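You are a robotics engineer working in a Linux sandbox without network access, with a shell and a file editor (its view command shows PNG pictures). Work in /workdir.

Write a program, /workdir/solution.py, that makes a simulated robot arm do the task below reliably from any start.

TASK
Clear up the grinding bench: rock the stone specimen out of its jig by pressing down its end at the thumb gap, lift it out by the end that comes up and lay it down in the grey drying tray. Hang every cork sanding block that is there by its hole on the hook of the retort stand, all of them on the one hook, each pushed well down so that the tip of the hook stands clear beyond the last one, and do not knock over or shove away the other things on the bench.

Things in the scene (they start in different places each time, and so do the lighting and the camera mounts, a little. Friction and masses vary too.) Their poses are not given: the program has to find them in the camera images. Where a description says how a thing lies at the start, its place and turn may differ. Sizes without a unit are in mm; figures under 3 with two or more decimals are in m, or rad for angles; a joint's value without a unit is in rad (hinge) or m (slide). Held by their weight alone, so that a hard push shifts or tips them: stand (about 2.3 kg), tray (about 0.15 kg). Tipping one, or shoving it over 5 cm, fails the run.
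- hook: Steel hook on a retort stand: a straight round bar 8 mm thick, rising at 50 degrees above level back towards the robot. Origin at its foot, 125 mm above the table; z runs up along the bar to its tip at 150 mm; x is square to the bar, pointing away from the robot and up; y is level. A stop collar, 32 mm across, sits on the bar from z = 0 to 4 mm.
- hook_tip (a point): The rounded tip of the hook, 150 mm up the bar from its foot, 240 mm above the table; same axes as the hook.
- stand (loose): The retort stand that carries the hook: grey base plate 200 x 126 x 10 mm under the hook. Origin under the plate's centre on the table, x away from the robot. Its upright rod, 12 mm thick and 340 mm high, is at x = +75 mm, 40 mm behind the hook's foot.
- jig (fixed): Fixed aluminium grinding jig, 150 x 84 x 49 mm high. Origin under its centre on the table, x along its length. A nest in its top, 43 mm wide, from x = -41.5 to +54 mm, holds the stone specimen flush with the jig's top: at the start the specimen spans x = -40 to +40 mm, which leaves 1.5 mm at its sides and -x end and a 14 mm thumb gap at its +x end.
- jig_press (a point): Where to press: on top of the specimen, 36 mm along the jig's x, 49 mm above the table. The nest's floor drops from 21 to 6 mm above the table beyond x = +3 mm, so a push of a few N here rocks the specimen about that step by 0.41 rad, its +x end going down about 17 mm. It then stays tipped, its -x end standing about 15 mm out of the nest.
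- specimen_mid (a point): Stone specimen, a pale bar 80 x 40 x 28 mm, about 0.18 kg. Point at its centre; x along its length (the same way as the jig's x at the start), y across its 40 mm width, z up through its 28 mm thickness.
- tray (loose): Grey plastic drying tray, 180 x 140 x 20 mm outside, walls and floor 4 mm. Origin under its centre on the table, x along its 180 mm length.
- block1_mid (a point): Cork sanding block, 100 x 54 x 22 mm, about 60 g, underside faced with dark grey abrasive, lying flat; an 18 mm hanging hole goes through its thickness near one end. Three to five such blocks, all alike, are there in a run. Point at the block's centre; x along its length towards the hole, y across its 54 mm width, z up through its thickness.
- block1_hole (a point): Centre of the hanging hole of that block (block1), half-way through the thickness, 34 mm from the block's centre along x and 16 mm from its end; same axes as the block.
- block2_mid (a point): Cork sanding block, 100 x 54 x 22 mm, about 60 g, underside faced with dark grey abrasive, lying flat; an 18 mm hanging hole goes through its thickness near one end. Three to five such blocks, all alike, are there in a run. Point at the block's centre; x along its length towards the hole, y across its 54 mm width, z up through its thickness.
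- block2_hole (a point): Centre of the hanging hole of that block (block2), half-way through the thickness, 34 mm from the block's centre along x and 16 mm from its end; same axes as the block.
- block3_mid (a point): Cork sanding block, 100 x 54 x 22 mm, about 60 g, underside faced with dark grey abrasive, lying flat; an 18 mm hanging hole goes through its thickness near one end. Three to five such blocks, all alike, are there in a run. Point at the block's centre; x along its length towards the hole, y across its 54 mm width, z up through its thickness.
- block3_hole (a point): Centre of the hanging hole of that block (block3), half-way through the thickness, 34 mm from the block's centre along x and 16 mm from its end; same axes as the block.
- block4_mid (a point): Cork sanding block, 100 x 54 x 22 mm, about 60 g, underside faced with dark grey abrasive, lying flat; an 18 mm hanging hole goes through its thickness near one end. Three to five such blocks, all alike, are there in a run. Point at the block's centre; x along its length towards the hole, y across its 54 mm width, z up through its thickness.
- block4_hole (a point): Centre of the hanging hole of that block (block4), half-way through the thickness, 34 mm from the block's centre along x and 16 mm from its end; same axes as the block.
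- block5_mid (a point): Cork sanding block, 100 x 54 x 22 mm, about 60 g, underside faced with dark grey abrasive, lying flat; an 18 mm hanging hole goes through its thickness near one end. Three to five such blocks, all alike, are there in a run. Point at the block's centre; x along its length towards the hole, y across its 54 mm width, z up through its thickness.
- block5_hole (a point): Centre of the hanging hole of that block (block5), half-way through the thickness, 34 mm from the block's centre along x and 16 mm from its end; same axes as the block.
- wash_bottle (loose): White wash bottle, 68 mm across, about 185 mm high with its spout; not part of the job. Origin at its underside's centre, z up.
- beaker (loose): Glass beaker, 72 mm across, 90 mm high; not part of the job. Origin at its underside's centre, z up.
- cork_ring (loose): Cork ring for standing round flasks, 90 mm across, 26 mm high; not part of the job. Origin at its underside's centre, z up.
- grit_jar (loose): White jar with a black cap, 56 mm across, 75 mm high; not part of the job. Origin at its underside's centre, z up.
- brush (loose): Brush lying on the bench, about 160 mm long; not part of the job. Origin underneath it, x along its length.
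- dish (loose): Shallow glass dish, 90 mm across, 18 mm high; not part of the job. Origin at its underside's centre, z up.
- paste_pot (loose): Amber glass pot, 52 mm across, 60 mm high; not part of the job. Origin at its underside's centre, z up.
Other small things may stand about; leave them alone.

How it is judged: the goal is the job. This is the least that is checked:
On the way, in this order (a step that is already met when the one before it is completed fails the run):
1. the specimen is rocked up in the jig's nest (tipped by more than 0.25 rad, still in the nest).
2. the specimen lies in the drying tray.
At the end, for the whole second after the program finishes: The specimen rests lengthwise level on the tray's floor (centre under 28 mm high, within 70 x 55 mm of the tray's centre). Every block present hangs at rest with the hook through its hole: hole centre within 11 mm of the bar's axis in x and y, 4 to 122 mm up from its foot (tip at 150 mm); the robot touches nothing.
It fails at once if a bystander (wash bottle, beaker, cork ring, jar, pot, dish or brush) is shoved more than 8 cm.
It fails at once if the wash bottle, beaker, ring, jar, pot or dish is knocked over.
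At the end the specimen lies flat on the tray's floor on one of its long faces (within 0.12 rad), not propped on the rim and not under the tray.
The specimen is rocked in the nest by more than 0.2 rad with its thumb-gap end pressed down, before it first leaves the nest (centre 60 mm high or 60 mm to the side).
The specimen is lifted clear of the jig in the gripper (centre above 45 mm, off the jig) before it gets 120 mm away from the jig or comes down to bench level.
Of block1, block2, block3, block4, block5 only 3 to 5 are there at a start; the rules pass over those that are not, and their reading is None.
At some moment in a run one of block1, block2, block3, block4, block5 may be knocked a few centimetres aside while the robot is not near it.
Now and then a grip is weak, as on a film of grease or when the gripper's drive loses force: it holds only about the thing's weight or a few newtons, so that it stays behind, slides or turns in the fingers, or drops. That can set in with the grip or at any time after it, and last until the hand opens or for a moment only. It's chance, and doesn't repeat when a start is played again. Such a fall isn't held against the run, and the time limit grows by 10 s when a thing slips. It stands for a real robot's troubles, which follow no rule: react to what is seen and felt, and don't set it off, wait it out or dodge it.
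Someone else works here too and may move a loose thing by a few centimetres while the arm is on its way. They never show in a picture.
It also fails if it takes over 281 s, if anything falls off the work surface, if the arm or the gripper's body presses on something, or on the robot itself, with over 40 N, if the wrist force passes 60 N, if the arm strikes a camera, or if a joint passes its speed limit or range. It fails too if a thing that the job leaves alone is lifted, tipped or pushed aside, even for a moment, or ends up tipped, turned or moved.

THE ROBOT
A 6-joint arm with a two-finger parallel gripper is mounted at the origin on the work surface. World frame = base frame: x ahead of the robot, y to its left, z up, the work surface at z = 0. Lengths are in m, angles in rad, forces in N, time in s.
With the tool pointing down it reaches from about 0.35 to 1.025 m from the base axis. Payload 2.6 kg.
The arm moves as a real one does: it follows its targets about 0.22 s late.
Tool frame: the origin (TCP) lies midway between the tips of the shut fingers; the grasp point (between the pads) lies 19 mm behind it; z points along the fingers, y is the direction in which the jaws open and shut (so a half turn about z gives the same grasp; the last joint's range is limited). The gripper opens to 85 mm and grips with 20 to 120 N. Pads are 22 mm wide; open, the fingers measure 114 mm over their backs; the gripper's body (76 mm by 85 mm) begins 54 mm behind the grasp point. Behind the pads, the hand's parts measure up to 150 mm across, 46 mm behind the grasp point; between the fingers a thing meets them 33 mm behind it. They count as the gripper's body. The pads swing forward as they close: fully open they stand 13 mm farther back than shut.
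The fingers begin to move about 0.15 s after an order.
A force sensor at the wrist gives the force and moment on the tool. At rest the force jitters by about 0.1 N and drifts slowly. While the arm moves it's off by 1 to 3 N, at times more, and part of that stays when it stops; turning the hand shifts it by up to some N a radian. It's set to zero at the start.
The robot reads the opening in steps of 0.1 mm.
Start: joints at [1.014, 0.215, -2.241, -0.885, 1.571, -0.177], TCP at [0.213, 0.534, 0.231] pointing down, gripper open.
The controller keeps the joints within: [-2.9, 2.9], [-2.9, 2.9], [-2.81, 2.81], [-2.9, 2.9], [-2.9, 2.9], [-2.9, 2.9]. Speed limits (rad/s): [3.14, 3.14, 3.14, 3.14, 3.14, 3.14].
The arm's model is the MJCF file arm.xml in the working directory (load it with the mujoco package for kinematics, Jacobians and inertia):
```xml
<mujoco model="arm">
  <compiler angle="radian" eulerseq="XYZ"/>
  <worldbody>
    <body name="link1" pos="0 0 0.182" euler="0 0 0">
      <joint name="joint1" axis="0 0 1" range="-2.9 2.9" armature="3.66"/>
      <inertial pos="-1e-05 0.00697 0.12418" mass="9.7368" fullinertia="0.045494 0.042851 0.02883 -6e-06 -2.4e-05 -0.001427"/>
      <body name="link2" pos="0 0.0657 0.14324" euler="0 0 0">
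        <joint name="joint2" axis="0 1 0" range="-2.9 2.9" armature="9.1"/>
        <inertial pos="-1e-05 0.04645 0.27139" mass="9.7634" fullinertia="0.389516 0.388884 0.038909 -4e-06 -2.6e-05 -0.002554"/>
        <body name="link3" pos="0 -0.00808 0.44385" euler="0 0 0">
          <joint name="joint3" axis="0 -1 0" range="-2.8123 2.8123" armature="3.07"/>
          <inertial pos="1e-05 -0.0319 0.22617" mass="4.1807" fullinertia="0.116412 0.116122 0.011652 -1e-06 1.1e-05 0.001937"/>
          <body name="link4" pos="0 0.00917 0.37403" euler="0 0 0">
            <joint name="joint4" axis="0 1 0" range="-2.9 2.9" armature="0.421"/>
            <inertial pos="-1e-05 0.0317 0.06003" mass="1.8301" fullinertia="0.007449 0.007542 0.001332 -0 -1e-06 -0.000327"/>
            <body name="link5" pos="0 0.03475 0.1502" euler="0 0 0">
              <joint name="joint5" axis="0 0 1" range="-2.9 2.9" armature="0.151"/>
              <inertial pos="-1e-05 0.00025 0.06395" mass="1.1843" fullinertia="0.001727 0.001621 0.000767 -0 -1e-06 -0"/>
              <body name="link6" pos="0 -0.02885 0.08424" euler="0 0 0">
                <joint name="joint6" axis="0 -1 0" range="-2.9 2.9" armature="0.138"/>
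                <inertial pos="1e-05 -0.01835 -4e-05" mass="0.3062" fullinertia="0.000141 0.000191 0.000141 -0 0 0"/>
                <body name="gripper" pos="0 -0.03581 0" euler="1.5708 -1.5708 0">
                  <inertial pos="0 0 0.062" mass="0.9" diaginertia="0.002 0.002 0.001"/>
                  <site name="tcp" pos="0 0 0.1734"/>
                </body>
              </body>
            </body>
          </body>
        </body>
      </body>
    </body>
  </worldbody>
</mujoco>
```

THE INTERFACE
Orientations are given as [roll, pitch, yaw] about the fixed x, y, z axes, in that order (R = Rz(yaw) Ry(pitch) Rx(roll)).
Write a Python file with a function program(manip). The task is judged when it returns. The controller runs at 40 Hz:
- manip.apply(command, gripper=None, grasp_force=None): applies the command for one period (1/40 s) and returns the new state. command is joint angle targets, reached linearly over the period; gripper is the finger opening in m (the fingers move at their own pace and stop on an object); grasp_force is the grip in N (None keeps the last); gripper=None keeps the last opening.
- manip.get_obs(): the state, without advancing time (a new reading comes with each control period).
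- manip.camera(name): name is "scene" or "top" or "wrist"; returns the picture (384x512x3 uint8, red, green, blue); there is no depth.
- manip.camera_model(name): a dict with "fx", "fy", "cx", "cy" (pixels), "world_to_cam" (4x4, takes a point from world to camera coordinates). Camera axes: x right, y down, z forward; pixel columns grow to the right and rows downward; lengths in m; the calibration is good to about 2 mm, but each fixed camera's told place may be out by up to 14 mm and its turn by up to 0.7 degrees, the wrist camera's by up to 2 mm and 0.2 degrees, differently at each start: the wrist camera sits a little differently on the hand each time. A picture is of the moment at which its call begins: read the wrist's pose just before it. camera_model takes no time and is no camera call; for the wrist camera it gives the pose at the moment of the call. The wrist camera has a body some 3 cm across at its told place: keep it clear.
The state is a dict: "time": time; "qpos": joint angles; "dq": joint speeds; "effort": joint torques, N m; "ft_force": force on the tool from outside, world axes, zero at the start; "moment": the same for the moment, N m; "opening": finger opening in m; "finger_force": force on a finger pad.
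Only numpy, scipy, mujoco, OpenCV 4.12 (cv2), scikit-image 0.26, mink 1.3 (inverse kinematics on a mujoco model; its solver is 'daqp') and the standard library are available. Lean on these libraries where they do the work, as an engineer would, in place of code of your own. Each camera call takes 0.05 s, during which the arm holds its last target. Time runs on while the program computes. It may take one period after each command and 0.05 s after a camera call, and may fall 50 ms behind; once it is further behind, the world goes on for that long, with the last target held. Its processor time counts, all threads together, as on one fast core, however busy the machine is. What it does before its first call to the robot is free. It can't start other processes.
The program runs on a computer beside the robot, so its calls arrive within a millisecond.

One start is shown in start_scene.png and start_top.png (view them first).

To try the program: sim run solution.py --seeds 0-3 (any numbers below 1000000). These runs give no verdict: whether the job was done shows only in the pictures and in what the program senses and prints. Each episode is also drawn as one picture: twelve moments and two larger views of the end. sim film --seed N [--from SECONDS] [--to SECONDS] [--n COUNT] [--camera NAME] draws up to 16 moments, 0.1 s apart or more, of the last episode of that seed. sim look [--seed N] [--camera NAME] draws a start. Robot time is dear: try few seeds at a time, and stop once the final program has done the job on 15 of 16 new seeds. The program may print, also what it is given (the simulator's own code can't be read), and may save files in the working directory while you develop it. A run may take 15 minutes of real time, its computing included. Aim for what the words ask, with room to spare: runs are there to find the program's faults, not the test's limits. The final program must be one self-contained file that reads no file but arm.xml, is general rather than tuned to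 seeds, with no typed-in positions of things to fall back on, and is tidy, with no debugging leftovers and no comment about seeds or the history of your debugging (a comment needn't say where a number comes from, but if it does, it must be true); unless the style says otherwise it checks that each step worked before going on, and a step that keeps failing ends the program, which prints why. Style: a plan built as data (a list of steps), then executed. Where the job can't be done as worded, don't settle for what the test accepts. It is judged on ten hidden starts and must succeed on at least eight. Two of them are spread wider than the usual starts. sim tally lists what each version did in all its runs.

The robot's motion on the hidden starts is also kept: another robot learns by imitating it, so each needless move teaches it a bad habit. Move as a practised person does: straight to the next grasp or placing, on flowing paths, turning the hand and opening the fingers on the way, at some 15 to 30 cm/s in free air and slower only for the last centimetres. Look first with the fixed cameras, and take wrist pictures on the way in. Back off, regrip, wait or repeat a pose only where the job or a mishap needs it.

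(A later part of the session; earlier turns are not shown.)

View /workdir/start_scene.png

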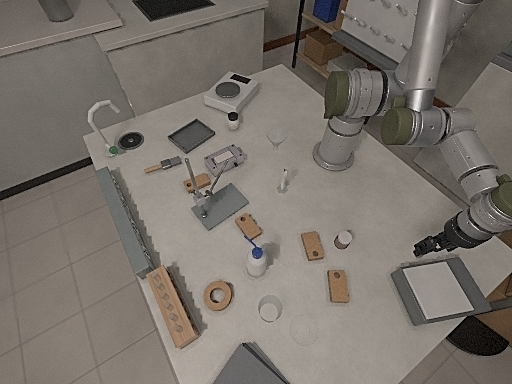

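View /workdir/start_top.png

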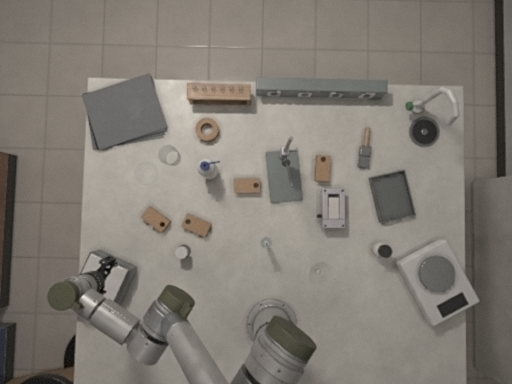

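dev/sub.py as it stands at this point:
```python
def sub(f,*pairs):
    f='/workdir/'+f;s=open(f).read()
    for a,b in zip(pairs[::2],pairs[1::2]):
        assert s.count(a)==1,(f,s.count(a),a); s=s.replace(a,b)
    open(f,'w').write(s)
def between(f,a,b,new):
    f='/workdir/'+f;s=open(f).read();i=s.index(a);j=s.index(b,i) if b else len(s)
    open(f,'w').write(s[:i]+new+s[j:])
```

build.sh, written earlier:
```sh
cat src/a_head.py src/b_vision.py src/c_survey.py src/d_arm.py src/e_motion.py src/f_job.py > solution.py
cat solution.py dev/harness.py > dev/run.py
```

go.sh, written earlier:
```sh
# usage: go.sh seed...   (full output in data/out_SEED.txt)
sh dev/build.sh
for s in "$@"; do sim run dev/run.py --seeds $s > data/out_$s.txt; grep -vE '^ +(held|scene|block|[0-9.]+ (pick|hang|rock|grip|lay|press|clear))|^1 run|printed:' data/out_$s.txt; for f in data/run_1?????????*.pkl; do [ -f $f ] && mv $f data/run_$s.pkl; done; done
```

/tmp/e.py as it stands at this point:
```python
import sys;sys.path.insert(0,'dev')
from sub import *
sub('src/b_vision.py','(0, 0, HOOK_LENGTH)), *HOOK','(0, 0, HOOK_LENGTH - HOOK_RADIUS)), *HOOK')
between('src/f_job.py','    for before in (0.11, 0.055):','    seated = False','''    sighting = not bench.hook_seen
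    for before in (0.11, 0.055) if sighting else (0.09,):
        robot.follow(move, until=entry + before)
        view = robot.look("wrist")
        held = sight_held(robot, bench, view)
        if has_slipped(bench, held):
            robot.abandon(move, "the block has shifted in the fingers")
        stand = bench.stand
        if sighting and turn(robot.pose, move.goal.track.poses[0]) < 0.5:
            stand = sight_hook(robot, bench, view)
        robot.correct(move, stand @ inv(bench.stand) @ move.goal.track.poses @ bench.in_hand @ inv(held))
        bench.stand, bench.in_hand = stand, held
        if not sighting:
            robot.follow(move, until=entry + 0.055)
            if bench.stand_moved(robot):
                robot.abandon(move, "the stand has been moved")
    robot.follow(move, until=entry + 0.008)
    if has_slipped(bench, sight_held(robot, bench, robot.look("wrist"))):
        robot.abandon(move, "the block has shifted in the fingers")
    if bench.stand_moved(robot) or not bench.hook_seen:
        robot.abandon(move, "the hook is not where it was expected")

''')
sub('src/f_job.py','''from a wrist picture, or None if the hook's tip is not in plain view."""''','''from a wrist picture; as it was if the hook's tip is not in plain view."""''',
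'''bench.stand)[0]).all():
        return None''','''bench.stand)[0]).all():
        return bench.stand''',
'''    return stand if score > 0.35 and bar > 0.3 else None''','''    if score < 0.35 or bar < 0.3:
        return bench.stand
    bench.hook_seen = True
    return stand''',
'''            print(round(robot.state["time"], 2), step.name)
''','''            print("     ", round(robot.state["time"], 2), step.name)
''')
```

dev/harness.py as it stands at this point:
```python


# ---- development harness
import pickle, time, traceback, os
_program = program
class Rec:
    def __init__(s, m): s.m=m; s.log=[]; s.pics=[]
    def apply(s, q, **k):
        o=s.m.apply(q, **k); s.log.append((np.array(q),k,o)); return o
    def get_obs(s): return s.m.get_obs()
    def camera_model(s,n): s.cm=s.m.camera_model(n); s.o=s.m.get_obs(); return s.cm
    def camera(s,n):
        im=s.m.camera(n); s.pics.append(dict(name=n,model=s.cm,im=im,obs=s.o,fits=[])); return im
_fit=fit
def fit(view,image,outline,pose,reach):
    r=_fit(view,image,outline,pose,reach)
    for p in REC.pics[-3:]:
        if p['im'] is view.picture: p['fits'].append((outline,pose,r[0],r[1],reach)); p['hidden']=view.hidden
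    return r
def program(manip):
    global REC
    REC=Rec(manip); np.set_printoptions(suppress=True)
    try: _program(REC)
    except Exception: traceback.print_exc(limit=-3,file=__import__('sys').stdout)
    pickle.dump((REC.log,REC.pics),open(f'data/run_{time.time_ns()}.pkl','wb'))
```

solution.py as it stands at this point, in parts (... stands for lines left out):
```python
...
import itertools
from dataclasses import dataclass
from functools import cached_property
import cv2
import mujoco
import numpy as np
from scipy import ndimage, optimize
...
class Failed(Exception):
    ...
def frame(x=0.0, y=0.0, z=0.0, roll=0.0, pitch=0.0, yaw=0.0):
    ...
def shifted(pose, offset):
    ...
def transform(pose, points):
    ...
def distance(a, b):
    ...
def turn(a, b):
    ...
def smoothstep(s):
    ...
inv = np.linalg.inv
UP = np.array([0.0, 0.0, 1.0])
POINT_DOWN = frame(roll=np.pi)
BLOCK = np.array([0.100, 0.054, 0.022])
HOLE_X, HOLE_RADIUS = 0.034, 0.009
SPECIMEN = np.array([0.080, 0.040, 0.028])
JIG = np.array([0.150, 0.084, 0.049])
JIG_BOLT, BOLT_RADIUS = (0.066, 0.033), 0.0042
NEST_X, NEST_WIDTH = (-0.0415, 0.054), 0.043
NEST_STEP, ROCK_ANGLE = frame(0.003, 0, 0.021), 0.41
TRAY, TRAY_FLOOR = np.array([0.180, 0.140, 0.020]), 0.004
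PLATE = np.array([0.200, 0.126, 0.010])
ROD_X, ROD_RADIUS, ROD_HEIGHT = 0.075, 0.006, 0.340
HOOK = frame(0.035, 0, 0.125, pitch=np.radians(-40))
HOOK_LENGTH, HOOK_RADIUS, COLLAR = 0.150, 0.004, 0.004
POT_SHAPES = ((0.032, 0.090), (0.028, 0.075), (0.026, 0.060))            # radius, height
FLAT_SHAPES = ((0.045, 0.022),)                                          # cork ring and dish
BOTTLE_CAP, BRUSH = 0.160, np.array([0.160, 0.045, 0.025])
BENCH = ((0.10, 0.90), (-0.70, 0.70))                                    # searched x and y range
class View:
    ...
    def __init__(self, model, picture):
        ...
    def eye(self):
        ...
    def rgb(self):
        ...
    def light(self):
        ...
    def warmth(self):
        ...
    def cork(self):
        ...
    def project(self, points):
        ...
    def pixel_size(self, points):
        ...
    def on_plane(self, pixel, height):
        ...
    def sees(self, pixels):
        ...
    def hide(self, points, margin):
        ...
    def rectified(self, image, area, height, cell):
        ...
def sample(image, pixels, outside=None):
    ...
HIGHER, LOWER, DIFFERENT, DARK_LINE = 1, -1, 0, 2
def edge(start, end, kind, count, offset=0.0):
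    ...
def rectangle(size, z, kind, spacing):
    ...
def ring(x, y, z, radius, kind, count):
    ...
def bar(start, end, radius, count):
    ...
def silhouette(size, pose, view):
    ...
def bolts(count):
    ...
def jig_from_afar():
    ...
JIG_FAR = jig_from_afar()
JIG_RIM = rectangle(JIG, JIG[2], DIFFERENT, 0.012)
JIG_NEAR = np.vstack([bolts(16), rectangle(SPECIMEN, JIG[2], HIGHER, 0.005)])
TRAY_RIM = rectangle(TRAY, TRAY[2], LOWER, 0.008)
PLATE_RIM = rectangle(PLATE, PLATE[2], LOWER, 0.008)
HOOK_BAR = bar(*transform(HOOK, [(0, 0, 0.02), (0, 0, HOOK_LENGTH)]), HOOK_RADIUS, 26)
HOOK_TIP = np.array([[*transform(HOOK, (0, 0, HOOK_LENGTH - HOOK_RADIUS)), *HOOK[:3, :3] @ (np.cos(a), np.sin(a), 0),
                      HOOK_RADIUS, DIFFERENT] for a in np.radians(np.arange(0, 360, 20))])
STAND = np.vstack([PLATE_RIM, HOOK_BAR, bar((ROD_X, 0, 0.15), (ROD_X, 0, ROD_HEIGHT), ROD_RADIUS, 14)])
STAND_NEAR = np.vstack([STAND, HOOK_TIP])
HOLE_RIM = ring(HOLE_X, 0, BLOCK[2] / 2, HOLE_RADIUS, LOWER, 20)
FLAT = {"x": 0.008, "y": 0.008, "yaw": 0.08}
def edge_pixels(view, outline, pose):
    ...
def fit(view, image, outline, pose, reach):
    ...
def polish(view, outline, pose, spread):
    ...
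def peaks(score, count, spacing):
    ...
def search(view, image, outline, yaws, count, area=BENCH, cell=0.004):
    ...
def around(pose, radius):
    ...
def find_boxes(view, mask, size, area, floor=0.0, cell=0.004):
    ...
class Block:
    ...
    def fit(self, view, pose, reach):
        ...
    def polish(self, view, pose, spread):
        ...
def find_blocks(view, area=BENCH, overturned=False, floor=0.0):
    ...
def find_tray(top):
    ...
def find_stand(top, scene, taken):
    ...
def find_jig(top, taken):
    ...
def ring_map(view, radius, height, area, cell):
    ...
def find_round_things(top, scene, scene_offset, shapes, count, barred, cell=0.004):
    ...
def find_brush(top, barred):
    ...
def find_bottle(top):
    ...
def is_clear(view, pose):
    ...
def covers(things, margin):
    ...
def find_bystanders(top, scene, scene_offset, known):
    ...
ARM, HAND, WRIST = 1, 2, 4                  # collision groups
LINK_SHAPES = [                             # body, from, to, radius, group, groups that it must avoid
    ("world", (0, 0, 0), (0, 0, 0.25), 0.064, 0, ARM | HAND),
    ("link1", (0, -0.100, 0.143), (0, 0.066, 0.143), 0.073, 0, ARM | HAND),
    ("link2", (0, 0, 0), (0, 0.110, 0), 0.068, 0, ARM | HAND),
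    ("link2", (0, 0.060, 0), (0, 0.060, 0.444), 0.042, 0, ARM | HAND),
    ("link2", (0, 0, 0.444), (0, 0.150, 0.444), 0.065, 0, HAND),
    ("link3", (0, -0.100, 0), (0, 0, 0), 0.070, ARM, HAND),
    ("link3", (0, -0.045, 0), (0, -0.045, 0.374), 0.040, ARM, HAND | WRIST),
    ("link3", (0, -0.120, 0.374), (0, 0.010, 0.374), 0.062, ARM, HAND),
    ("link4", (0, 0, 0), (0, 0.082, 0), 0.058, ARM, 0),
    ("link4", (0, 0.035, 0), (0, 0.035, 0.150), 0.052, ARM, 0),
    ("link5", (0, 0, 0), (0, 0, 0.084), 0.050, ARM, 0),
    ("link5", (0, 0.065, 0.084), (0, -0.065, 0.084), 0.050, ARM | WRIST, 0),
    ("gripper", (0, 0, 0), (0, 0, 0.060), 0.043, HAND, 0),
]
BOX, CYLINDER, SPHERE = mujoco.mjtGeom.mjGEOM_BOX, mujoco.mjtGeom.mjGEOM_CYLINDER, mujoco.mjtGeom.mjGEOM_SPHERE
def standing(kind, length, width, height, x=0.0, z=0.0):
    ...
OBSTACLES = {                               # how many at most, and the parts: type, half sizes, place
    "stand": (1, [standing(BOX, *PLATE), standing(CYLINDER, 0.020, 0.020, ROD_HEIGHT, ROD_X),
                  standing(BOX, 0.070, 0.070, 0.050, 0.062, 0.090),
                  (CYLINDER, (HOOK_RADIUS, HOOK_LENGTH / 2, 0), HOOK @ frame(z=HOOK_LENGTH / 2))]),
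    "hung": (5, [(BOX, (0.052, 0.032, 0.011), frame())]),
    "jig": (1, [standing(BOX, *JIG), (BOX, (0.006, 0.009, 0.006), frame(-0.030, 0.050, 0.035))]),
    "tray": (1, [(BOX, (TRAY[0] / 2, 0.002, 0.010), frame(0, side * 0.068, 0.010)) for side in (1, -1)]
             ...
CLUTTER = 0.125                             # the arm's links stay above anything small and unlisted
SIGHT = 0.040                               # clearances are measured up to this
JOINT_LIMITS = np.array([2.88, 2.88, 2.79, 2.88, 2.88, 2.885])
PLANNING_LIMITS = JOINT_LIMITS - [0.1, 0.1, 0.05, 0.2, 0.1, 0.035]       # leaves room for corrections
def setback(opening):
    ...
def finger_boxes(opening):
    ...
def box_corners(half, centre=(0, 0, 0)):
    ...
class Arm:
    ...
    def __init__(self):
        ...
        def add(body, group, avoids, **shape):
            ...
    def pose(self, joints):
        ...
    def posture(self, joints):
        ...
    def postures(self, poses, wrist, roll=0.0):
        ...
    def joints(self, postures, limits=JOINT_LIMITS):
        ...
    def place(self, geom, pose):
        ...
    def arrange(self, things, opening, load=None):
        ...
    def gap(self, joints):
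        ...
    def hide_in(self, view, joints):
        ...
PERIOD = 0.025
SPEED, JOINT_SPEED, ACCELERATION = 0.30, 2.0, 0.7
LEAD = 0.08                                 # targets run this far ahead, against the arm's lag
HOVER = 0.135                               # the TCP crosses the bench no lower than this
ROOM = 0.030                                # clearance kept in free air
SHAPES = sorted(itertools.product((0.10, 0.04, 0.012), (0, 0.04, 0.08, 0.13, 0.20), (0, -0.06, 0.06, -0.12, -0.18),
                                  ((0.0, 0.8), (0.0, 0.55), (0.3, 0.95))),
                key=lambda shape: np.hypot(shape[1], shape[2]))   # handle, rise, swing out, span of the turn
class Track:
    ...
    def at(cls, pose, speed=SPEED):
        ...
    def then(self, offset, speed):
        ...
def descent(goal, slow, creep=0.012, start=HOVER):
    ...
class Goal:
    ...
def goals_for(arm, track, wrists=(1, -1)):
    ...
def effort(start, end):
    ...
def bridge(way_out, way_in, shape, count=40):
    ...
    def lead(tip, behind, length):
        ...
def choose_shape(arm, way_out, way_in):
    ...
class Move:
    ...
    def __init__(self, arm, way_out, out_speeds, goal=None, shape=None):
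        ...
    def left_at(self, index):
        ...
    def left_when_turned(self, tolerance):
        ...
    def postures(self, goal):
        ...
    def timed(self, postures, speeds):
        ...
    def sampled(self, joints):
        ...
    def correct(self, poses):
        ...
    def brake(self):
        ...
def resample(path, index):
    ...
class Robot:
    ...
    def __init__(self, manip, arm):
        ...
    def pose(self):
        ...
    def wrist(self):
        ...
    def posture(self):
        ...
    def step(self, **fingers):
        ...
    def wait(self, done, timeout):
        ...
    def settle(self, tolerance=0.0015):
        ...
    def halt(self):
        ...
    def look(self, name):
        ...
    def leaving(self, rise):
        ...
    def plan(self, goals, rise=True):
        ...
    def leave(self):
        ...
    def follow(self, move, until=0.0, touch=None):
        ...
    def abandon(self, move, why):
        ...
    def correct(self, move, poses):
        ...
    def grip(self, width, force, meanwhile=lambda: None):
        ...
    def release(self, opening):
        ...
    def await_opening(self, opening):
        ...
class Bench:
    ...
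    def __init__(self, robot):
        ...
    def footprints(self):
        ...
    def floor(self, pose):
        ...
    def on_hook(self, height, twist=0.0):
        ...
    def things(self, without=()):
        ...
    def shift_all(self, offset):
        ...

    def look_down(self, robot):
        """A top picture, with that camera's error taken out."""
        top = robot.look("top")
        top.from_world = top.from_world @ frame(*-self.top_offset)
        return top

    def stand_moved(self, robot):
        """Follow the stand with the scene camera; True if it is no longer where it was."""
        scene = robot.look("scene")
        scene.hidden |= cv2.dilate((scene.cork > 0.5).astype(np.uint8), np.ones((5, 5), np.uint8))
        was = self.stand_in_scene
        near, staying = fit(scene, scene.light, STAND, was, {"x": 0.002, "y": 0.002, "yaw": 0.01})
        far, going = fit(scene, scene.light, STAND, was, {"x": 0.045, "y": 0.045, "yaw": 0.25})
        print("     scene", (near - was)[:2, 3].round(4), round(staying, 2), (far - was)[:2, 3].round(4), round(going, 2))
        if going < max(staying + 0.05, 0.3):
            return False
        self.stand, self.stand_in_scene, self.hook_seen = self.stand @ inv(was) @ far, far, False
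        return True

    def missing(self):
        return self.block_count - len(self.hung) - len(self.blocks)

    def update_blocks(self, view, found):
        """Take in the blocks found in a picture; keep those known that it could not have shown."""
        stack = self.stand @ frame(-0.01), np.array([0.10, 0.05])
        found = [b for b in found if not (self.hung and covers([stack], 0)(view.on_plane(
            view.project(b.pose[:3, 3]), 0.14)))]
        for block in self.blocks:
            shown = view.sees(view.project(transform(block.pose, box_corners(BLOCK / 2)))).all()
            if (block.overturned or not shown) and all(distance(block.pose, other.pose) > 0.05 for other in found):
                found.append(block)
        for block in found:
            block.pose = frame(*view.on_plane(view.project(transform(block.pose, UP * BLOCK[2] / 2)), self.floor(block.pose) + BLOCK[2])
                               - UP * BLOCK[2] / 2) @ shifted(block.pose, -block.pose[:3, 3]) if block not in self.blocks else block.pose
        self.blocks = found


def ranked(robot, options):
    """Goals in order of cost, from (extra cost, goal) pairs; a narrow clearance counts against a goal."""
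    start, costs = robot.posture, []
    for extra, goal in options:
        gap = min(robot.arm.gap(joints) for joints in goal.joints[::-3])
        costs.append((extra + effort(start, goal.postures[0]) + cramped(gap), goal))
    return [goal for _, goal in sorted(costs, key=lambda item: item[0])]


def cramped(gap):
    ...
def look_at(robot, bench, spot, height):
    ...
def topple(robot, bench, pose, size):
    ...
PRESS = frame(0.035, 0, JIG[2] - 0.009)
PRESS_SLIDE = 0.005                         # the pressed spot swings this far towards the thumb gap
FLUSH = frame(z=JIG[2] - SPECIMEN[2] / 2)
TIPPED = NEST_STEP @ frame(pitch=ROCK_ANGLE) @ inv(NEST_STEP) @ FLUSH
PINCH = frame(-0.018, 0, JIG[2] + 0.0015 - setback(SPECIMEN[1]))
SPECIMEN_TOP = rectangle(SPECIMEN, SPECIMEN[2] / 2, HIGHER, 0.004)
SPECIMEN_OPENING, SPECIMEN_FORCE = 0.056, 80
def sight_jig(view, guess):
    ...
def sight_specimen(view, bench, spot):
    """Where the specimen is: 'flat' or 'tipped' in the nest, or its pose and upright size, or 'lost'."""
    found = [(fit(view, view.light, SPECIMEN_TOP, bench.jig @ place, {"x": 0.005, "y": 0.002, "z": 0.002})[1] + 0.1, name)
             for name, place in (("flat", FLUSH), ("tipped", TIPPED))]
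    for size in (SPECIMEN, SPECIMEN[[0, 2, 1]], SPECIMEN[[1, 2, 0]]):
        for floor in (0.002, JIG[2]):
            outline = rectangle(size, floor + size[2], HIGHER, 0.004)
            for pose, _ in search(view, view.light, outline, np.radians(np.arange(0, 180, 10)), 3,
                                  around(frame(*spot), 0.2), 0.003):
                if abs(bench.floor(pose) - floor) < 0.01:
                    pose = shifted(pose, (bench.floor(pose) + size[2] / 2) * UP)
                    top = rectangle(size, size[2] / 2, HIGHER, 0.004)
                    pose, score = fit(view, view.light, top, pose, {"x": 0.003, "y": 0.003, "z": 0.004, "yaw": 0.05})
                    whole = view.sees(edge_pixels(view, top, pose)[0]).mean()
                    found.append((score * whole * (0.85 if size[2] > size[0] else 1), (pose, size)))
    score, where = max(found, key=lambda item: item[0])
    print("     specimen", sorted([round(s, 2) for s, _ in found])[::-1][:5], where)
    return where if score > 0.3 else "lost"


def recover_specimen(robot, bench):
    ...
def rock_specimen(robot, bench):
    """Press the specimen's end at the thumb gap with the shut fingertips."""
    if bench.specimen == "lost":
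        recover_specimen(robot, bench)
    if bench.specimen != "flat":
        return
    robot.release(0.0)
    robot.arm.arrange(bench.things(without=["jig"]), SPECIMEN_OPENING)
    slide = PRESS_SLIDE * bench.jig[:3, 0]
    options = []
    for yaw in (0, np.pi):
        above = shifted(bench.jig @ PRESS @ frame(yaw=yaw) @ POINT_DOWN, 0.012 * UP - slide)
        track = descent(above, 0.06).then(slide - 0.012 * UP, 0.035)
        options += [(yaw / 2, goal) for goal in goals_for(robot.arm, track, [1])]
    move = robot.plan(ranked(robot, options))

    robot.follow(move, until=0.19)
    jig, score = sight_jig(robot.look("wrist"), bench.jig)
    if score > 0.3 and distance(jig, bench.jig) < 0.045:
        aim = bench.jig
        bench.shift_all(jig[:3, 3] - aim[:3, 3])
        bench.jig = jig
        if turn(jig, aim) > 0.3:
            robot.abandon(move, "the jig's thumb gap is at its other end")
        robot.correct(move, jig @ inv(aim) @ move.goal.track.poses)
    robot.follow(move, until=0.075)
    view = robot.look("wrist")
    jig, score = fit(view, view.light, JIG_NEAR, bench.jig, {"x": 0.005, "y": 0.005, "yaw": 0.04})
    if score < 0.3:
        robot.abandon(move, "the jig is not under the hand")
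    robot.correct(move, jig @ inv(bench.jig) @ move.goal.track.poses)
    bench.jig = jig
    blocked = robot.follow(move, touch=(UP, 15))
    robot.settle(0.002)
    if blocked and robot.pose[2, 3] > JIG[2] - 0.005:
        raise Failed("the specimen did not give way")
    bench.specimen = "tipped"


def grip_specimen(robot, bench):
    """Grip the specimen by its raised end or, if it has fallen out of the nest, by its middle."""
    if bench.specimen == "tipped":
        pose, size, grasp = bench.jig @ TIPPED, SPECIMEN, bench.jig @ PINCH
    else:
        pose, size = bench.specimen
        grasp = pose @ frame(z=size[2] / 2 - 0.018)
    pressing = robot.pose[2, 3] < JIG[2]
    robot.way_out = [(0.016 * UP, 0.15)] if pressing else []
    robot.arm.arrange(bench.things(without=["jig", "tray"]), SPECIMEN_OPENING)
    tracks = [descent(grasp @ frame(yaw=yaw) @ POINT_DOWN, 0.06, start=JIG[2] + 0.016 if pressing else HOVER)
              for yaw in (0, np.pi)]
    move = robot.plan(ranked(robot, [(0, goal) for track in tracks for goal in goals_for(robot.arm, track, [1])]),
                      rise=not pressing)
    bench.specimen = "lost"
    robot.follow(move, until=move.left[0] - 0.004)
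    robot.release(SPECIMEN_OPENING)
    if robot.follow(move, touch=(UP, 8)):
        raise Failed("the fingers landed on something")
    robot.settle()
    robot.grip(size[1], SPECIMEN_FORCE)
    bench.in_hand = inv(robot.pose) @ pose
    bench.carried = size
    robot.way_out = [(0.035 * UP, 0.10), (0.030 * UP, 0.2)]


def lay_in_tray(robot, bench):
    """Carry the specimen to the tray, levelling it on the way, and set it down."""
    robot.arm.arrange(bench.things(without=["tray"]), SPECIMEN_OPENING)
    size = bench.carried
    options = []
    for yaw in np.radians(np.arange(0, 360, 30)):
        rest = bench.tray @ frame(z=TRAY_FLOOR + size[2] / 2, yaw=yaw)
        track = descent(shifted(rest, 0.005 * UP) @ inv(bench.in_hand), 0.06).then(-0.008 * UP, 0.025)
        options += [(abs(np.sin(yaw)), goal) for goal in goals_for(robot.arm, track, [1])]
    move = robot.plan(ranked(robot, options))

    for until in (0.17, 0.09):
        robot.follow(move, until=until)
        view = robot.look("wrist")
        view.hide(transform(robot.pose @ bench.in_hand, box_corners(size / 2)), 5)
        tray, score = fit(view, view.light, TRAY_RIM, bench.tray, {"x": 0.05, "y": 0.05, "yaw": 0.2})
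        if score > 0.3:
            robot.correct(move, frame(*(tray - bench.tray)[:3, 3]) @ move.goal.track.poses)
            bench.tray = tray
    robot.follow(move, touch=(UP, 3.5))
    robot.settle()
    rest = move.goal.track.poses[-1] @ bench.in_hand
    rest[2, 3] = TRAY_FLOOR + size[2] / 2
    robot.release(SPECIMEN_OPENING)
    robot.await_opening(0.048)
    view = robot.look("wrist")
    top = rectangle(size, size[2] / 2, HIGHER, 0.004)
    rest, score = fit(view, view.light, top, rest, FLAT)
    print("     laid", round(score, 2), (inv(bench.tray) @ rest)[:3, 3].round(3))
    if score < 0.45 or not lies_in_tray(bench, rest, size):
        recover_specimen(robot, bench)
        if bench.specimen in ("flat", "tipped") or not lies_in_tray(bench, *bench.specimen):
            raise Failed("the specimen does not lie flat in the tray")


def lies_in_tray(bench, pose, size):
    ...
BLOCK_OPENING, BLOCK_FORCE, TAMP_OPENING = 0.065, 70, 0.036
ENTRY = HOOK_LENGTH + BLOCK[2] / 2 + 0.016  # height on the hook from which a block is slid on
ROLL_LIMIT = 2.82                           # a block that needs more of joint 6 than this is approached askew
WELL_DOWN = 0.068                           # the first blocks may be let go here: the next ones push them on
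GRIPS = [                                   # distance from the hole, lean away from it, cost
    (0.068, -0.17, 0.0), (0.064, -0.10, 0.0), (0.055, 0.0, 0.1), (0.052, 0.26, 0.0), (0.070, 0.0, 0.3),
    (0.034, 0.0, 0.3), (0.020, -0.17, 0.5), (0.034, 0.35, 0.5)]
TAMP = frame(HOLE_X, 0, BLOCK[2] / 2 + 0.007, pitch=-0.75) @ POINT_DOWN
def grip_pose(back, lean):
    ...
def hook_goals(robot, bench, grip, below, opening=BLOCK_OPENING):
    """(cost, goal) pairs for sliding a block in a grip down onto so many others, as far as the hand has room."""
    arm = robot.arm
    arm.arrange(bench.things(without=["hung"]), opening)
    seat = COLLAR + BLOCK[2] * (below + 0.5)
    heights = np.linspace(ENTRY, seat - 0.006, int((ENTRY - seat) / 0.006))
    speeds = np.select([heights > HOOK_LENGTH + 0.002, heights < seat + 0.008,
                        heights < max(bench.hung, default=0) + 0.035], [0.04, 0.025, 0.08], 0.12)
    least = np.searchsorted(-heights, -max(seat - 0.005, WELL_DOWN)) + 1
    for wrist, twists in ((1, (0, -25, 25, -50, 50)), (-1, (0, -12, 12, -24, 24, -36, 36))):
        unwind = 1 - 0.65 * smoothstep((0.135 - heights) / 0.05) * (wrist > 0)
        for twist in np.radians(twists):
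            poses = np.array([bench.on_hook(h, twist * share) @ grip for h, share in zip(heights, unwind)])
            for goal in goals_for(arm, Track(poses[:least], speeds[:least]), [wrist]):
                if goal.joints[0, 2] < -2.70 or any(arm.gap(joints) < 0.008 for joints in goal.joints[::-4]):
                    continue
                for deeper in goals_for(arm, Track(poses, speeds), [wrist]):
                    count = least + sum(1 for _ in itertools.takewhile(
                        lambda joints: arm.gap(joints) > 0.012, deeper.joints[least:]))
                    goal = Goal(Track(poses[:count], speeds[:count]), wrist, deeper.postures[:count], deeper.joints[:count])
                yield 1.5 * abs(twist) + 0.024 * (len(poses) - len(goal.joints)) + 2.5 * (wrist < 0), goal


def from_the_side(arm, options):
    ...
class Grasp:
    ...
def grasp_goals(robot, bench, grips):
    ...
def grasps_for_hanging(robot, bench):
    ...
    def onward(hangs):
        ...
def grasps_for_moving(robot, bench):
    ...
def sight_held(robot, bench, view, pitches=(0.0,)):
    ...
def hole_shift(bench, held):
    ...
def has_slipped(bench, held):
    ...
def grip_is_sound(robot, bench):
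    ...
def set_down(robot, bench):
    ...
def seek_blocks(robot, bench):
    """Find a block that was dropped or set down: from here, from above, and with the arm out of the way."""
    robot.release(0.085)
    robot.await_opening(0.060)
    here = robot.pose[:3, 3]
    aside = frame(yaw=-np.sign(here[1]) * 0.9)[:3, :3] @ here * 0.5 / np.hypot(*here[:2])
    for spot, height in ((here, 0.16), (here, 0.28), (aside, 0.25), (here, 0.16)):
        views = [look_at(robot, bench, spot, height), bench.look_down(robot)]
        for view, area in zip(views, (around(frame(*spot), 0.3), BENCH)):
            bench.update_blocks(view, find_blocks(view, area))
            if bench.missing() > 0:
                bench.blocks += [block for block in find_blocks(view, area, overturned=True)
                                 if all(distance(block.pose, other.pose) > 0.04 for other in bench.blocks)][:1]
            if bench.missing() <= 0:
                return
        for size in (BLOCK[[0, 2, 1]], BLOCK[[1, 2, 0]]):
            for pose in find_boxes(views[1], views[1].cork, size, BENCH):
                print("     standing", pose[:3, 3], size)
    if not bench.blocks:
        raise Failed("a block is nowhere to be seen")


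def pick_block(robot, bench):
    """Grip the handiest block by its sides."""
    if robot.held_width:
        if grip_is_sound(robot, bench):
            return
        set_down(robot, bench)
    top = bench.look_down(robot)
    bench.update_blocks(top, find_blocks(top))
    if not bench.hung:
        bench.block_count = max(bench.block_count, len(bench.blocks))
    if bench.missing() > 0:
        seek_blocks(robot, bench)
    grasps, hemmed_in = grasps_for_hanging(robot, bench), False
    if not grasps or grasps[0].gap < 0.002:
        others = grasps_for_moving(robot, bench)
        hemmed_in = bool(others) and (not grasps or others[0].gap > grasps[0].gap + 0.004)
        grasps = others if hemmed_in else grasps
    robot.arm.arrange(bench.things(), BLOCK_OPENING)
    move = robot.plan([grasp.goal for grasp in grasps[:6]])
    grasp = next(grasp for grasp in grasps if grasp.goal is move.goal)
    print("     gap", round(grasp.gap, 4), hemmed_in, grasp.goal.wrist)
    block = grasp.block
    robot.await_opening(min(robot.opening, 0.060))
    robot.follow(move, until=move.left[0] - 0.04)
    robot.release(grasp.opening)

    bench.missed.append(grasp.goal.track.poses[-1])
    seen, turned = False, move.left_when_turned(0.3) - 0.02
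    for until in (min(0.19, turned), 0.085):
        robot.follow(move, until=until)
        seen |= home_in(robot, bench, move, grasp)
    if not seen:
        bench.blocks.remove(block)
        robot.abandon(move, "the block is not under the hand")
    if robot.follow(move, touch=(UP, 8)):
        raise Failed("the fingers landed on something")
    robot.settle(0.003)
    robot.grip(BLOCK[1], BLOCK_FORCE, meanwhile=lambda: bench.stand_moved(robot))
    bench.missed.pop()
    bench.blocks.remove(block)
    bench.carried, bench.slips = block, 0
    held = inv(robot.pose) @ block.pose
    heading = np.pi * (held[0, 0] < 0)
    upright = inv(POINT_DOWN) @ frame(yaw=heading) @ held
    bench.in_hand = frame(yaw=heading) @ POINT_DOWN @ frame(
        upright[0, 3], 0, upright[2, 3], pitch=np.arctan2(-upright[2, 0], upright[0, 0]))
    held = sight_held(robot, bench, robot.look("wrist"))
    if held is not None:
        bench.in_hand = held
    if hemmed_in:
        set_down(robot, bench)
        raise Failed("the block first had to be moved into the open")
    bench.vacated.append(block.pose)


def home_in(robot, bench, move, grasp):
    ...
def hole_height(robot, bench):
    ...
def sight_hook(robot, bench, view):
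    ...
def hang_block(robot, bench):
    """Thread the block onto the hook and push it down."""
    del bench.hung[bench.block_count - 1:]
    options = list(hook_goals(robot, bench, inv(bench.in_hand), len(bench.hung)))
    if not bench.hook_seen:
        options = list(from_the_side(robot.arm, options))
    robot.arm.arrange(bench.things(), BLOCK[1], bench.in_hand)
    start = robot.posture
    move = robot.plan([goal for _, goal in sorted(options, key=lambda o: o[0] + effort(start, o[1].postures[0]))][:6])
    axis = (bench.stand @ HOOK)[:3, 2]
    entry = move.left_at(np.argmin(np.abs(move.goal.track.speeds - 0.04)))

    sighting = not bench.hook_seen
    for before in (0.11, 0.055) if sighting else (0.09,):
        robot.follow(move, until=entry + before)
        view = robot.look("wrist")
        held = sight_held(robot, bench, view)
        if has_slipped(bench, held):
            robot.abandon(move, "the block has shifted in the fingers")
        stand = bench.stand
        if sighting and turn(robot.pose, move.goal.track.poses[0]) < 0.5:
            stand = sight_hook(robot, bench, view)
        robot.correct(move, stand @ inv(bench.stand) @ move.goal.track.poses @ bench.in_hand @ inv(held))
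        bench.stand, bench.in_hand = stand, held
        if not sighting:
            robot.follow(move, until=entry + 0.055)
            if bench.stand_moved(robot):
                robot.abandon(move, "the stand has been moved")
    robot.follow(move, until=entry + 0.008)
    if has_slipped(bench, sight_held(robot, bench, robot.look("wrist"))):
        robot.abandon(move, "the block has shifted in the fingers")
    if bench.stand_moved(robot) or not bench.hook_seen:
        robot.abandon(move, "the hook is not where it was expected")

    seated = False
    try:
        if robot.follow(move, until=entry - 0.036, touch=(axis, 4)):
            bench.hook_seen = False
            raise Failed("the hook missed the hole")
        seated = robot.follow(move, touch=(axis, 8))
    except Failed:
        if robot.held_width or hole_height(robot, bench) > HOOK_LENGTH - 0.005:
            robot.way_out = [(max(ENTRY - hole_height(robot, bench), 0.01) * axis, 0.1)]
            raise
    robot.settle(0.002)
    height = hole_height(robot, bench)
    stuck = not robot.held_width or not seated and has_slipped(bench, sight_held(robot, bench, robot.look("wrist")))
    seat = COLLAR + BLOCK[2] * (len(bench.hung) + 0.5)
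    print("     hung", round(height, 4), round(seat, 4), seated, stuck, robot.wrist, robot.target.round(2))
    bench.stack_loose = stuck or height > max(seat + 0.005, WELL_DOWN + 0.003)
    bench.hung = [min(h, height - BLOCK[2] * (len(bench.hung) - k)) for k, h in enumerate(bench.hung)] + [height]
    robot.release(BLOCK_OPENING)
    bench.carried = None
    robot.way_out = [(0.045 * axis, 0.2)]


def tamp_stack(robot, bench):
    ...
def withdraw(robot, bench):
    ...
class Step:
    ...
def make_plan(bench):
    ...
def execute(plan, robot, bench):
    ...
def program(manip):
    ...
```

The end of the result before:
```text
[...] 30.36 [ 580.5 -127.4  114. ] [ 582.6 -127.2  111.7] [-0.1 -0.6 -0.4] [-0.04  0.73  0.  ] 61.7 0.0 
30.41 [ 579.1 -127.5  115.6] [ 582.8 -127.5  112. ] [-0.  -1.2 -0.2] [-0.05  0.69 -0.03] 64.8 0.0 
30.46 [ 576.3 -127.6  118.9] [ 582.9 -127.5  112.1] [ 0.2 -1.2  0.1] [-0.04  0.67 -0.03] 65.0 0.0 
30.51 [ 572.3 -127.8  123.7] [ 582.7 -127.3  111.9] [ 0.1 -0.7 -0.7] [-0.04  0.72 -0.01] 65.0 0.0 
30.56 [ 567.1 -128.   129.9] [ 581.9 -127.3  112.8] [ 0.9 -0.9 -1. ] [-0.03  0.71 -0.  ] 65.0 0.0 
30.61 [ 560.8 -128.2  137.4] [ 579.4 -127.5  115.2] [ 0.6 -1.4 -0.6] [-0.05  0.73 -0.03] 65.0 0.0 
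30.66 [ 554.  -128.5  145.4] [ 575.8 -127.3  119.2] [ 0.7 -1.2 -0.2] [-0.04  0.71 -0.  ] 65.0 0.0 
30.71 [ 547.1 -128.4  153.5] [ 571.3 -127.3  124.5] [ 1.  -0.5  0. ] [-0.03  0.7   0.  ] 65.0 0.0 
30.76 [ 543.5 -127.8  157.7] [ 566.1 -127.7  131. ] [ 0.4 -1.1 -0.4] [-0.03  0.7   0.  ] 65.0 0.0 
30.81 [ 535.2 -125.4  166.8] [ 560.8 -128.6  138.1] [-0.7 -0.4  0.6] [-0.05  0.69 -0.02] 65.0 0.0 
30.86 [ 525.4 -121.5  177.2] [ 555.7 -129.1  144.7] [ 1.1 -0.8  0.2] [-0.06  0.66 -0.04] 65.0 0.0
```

```bash
cd /workdir && cat > /tmp/e.py <<'E'
import sys;sys.path.insert(0,'dev')
from sub import *
between('src/f_job.py','    def stand_moved(','    def missing(','''    def stand_moved(self, robot, tolerance=0.005):
        """Follow the stand with the scene camera; True if it is no longer where it was."""
        scene = robot.look("scene")
        scene.hidden |= cv2.dilate((scene.cork > 0.5).astype(np.uint8), np.ones((5, 5), np.uint8))
        was = self.stand_in_scene
        near, staying = fit(scene, scene.light, STAND, was, {"x": 0.006, "y": 0.006, "yaw": 0.02})
        far, going = fit(scene, scene.light, STAND, was, {"x": 0.045, "y": 0.045, "yaw": 0.25})
        print("     scene", (near - was)[:2, 3].round(4), round(staying, 2), (far - was)[:2, 3].round(4), round(going, 2))
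        now, score = (far, going) if going > staying + 0.05 else (near, staying)
        shift = distance(now @ HOOK @ frame(z=HOOK_LENGTH), was @ HOOK @ frame(z=HOOK_LENGTH))
        if score < 0.35 or shift < tolerance:
            return False
        self.stand, self.stand_in_scene = self.stand @ inv(was) @ now, now
        self.hook_seen &= shift < 0.005
        return True

''')
between('src/f_job.py','    def update_blocks(','def ranked(','''    def update_blocks(self, view, found):
        """Take in the blocks found in a picture; keep those known that it could not have shown."""
        stack = [transform(self.on_hook(height), box_corners(BLOCK / 2 + 0.010)) for height in self.hung]
        if stack:
            view.hide(np.vstack(stack), 1)
        found = [block for block in found if view.sees(view.project(block.pose[None, :3, 3]))[0]]
        for block in found:
            top = view.project(transform(block.pose, UP * BLOCK[2] / 2))
            block.pose[:3, 3] = view.on_plane(top, self.floor(block.pose) + BLOCK[2]) - UP * BLOCK[2] / 2
        for block in self.blocks:
            shown = view.sees(view.project(transform(block.pose, box_corners(BLOCK / 2)))).all()
            if (block.overturned or not shown) and all(distance(block.pose, other.pose) > 0.05 for other in found):
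                found.append(block)
        self.blocks = found


''')
sub('src/f_job.py','meanwhile=lambda: bench.stand_moved(robot))','meanwhile=lambda: bench.stand_moved(robot, 0.002))',
'heights = np.linspace(ENTRY, seat - 0.006, int((ENTRY - seat) / 0.006))','heights = np.linspace(ENTRY, seat, int((ENTRY - seat) / 0.006))',
'least = np.searchsorted(-heights, -max(seat - 0.005, WELL_DOWN)) + 1','least = np.searchsorted(-heights, -WELL_DOWN) + 1',
'seated = robot.follow(move, touch=(axis, 8))','seated = robot.follow(move, touch=(axis, 4))',
'height > max(seat + 0.005, WELL_DOWN + 0.003)','height > max(seat, WELL_DOWN) + 0.008',
'''    if bench.specimen == "lost":
        recover''','''    if bench.specimen == "lost" and not robot.held_width:
        recover''',
'''    if bench.specimen == "tipped":
        pose, size, grasp''','''    if robot.held_width:
        return
    if bench.specimen == "tipped":
        pose, size, grasp''',
'''    bench.carried = size
''','''    bench.carried, bench.slips = size, 0
''',
'''        track = descent(shifted(rest, 0.005 * UP) @ inv(bench.in_hand), 0.06).then(-0.008 * UP, 0.025)
''','''        above = shifted(rest, 0.006 * UP) @ inv(bench.in_hand)
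        track = (descent(above, 0.035, 0.065) if bench.slips else descent(above, 0.05)).then(-0.007 * UP, 0.018)
''',
'''    for until in (0.17, 0.09):
        robot.follow(move, until=until)
        view = robot.look("wrist")
        view.hide(''','''    top = rectangle(size, size[2] / 2, HIGHER, 0.004)
    for until in (0.18, 0.11):
        robot.follow(move, until=until)
        view = robot.look("wrist")
        held = fit(view, view.light, top, robot.pose @ bench.in_hand, {"x": 0.005, "y": 0.002, "z": 0.005, "pitch": 0.08})[1]
        print("     specimen held", round(held, 2))
        view.hide(''',
'''            bench.tray = tray
    robot.follow(move, touch=(UP, 3.5))''','''            bench.tray = tray
    if held < 0.4 and not bench.slips:
        bench.slips += 1
        robot.abandon(move, "the specimen has turned in the fingers")
    robot.follow(move, touch=(UP, 3.5))''',
'''    top = rectangle(size, size[2] / 2, HIGHER, 0.004)
    rest, score''','''    rest, score''',
'''        for size in (BLOCK[[0, 2, 1]], BLOCK[[1, 2, 0]]):
            for pose in find_boxes(views[1], views[1].cork, size, BENCH):
                print("     standing", pose[:3, 3], size)
''','''        for size in (BLOCK[[0, 2, 1]], BLOCK[[1, 2, 0]]):
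            for pose in find_boxes(views[1], views[1].cork, size, BENCH):
                print("     standing", pose[:3, 3], size)
''')
s=open('dev/harness.py').read()
s=s.replace('''    def apply(s, q, **k):
''','''    n=0;t0=None;g=0.085
    def apply(s, q, **k):
        if k.get('gripper') is not None: s.g=k['gripper']
        t=s.m.get_obs()['time']
        if k.get('grasp_force'): s.n+=1; s.t0=t
        if s.n in FAULTS and s.g==0:
            a,b,w=FAULTS[s.n]
            if a<t-s.t0<a+b: k=dict(k,gripper=w)
            elif a+b<=t-s.t0<a+b+.3: k=dict(k,gripper=0.0)
''')
open('dev/harness.py','w').write(s)
open('dev/build.sh','w').write('''cat src/a_head.py src/b_vision.py src/c_survey.py src/d_arm.py src/e_motion.py src/f_job.py > solution.py
(cat solution.py dev/harness.py; echo "FAULTS=dict([$FAULTS])") > dev/run.py
''')
E
python /tmp/e.py; FAULTS="(1,(0.6,0.3,0.05)),(3,(1.8,0.4,0.056)),(5,(2.4,0.4,0.056))" sh dev/go.sh 13
```

```text
seed 13: stopped at 52.62 s: the force at the wrist passed 60 N (52.62 s, 2.31 s of it while the program computed)
  peaks (forces smoothed over 0.04 s; joint_speed as a share of its limit): {'wrist_N': 68.21, 'joint_speed': 0.63}; upsets: ['tray was moved 32 mm at 2.9 s', 'block1 knocked at 50.3 s']
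    8.6 s, lay the specimen in the tray: it slipped out of the fingers
         specimen [np.float64(0.46), 0.43, 0.38, np.float64(0.35), np.float64(0.34)] (array([[ 0.99958098,  0.02894596,  0.        ,  0.55738147],
           [-0.02894596,  0.99958098,  0.        , -0.22178018],
           [ 0.        ,  0.        ,  1.        ,  0.0475    ],
           [ 0.        ,  0.        ,  0.        ,  1.        ]]), array([0.04 , 0.028, 0.08 ]))
         specimen [0.46, np.float64(0.42), np.float64(0.4), 0.3, np.float64(0.28)] tipped
         specimen held 0.39
         specimen held 0.42
         laid 0.77 [0.006 0.002 0.018]
         gap 0.0251 False 1
    25.3 s, hang block 1: it slipped out of the fingers
         standing [0.452 0.024 0.027] [0.1   0.022 0.054]
         standing [0.432 0.208 0.027] [0.1   0.022 0.054]
         standing [ 0.608 -0.204  0.05 ] [0.054 0.022 0.1  ]
         standing [0.416 0.032 0.05 ] [0.054 0.022 0.1  ]
         standing [0.444 0.168 0.05 ] [0.054 0.022 0.1  ]
         standing [0.448 0.24  0.05 ] [0.054 0.022 0.1  ]
         standing [0.724 0.256 0.05 ] [0.054 0.022 0.1  ]
         standing [0.452 0.024 0.027] [0.1   0.022 0.054]
         standing [0.432 0.208 0.027] [0.1   0.022 0.054]
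         standing [ 0.608 -0.204  0.05 ] [0.054 0.022 0.1  ]
         standing [0.416 0.032 0.05 ] [0.054 0.022 0.1  ]
         standing [0.452 0.236 0.05 ] [0.054 0.022 0.1  ]
         standing [0.444 0.168 0.05 ] [0.054 0.022 0.1  ]
         standing [0.724 0.256 0.05 ] [0.054 0.022 0.1  ]
         standing [0.424 0.324 0.027] [0.1   0.022 0.054]
         standing [0.46  0.208 0.027] [0.1   0.022 0.054]
         standing [ 0.608 -0.204  0.05 ] [0.054 0.022 0.1  ]
         standing [0.448 0.24  0.05 ] [0.054 0.022 0.1  ]
         standing [0.416 0.032 0.05 ] [0.054 0.022 0.1  ]
         standing [0.448 0.34  0.05 ] [0.054 0.022 0.1  ]
         standing [0.388 0.32  0.05 ] [0.054 0.022 0.1  ]
         standing [0.44  0.168 0.05 ] [0.054 0.022 0.1  ]
         standing [0.728 0.316 0.05 ] [0.054 0.022 0.1  ]
         standing [0.452 0.024 0.027] [0.1   0.022 0.054]
         standing [0.46  0.208 0.027] [0.1   0.022 0.054]
         standing [ 0.608 -0.204  0.05 ] [0.054 0.022 0.1  ]
         standing [0.448 0.24  0.05 ] [0.054 0.022 0.1  ]
         standing [0.416 0.032 0.05 ] [0.054 0.022 0.1  ]
         standing [0.444 0.168 0.05 ] [0.054 0.022 0.1  ]
         standing [0.724 0.256 0.05 ] [0.054 0.022 0.1  ]
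         standing [0.728 0.316 0.05 ] [0.054 0.022 0.1  ]
         gap 0.0146 False 1
         hook [ 0.0016 -0.0032  0.    ] 0.47 0.51
         hung 0.0686 0.015 False False 1 [ 0.17  0.96 -2.48 -2.38  1.42  0.24]
         gap 0.04 False 1
         hung 0.1238 0.037 False True 1 [ 0.2   0.93 -2.57 -2.51  1.39  0.28]
         gap 0.0387 False 1
    52.6 s, pick block 3: the hand met something
seed 13 drawn, picture: /workdir/pics/film_38_13.png
```

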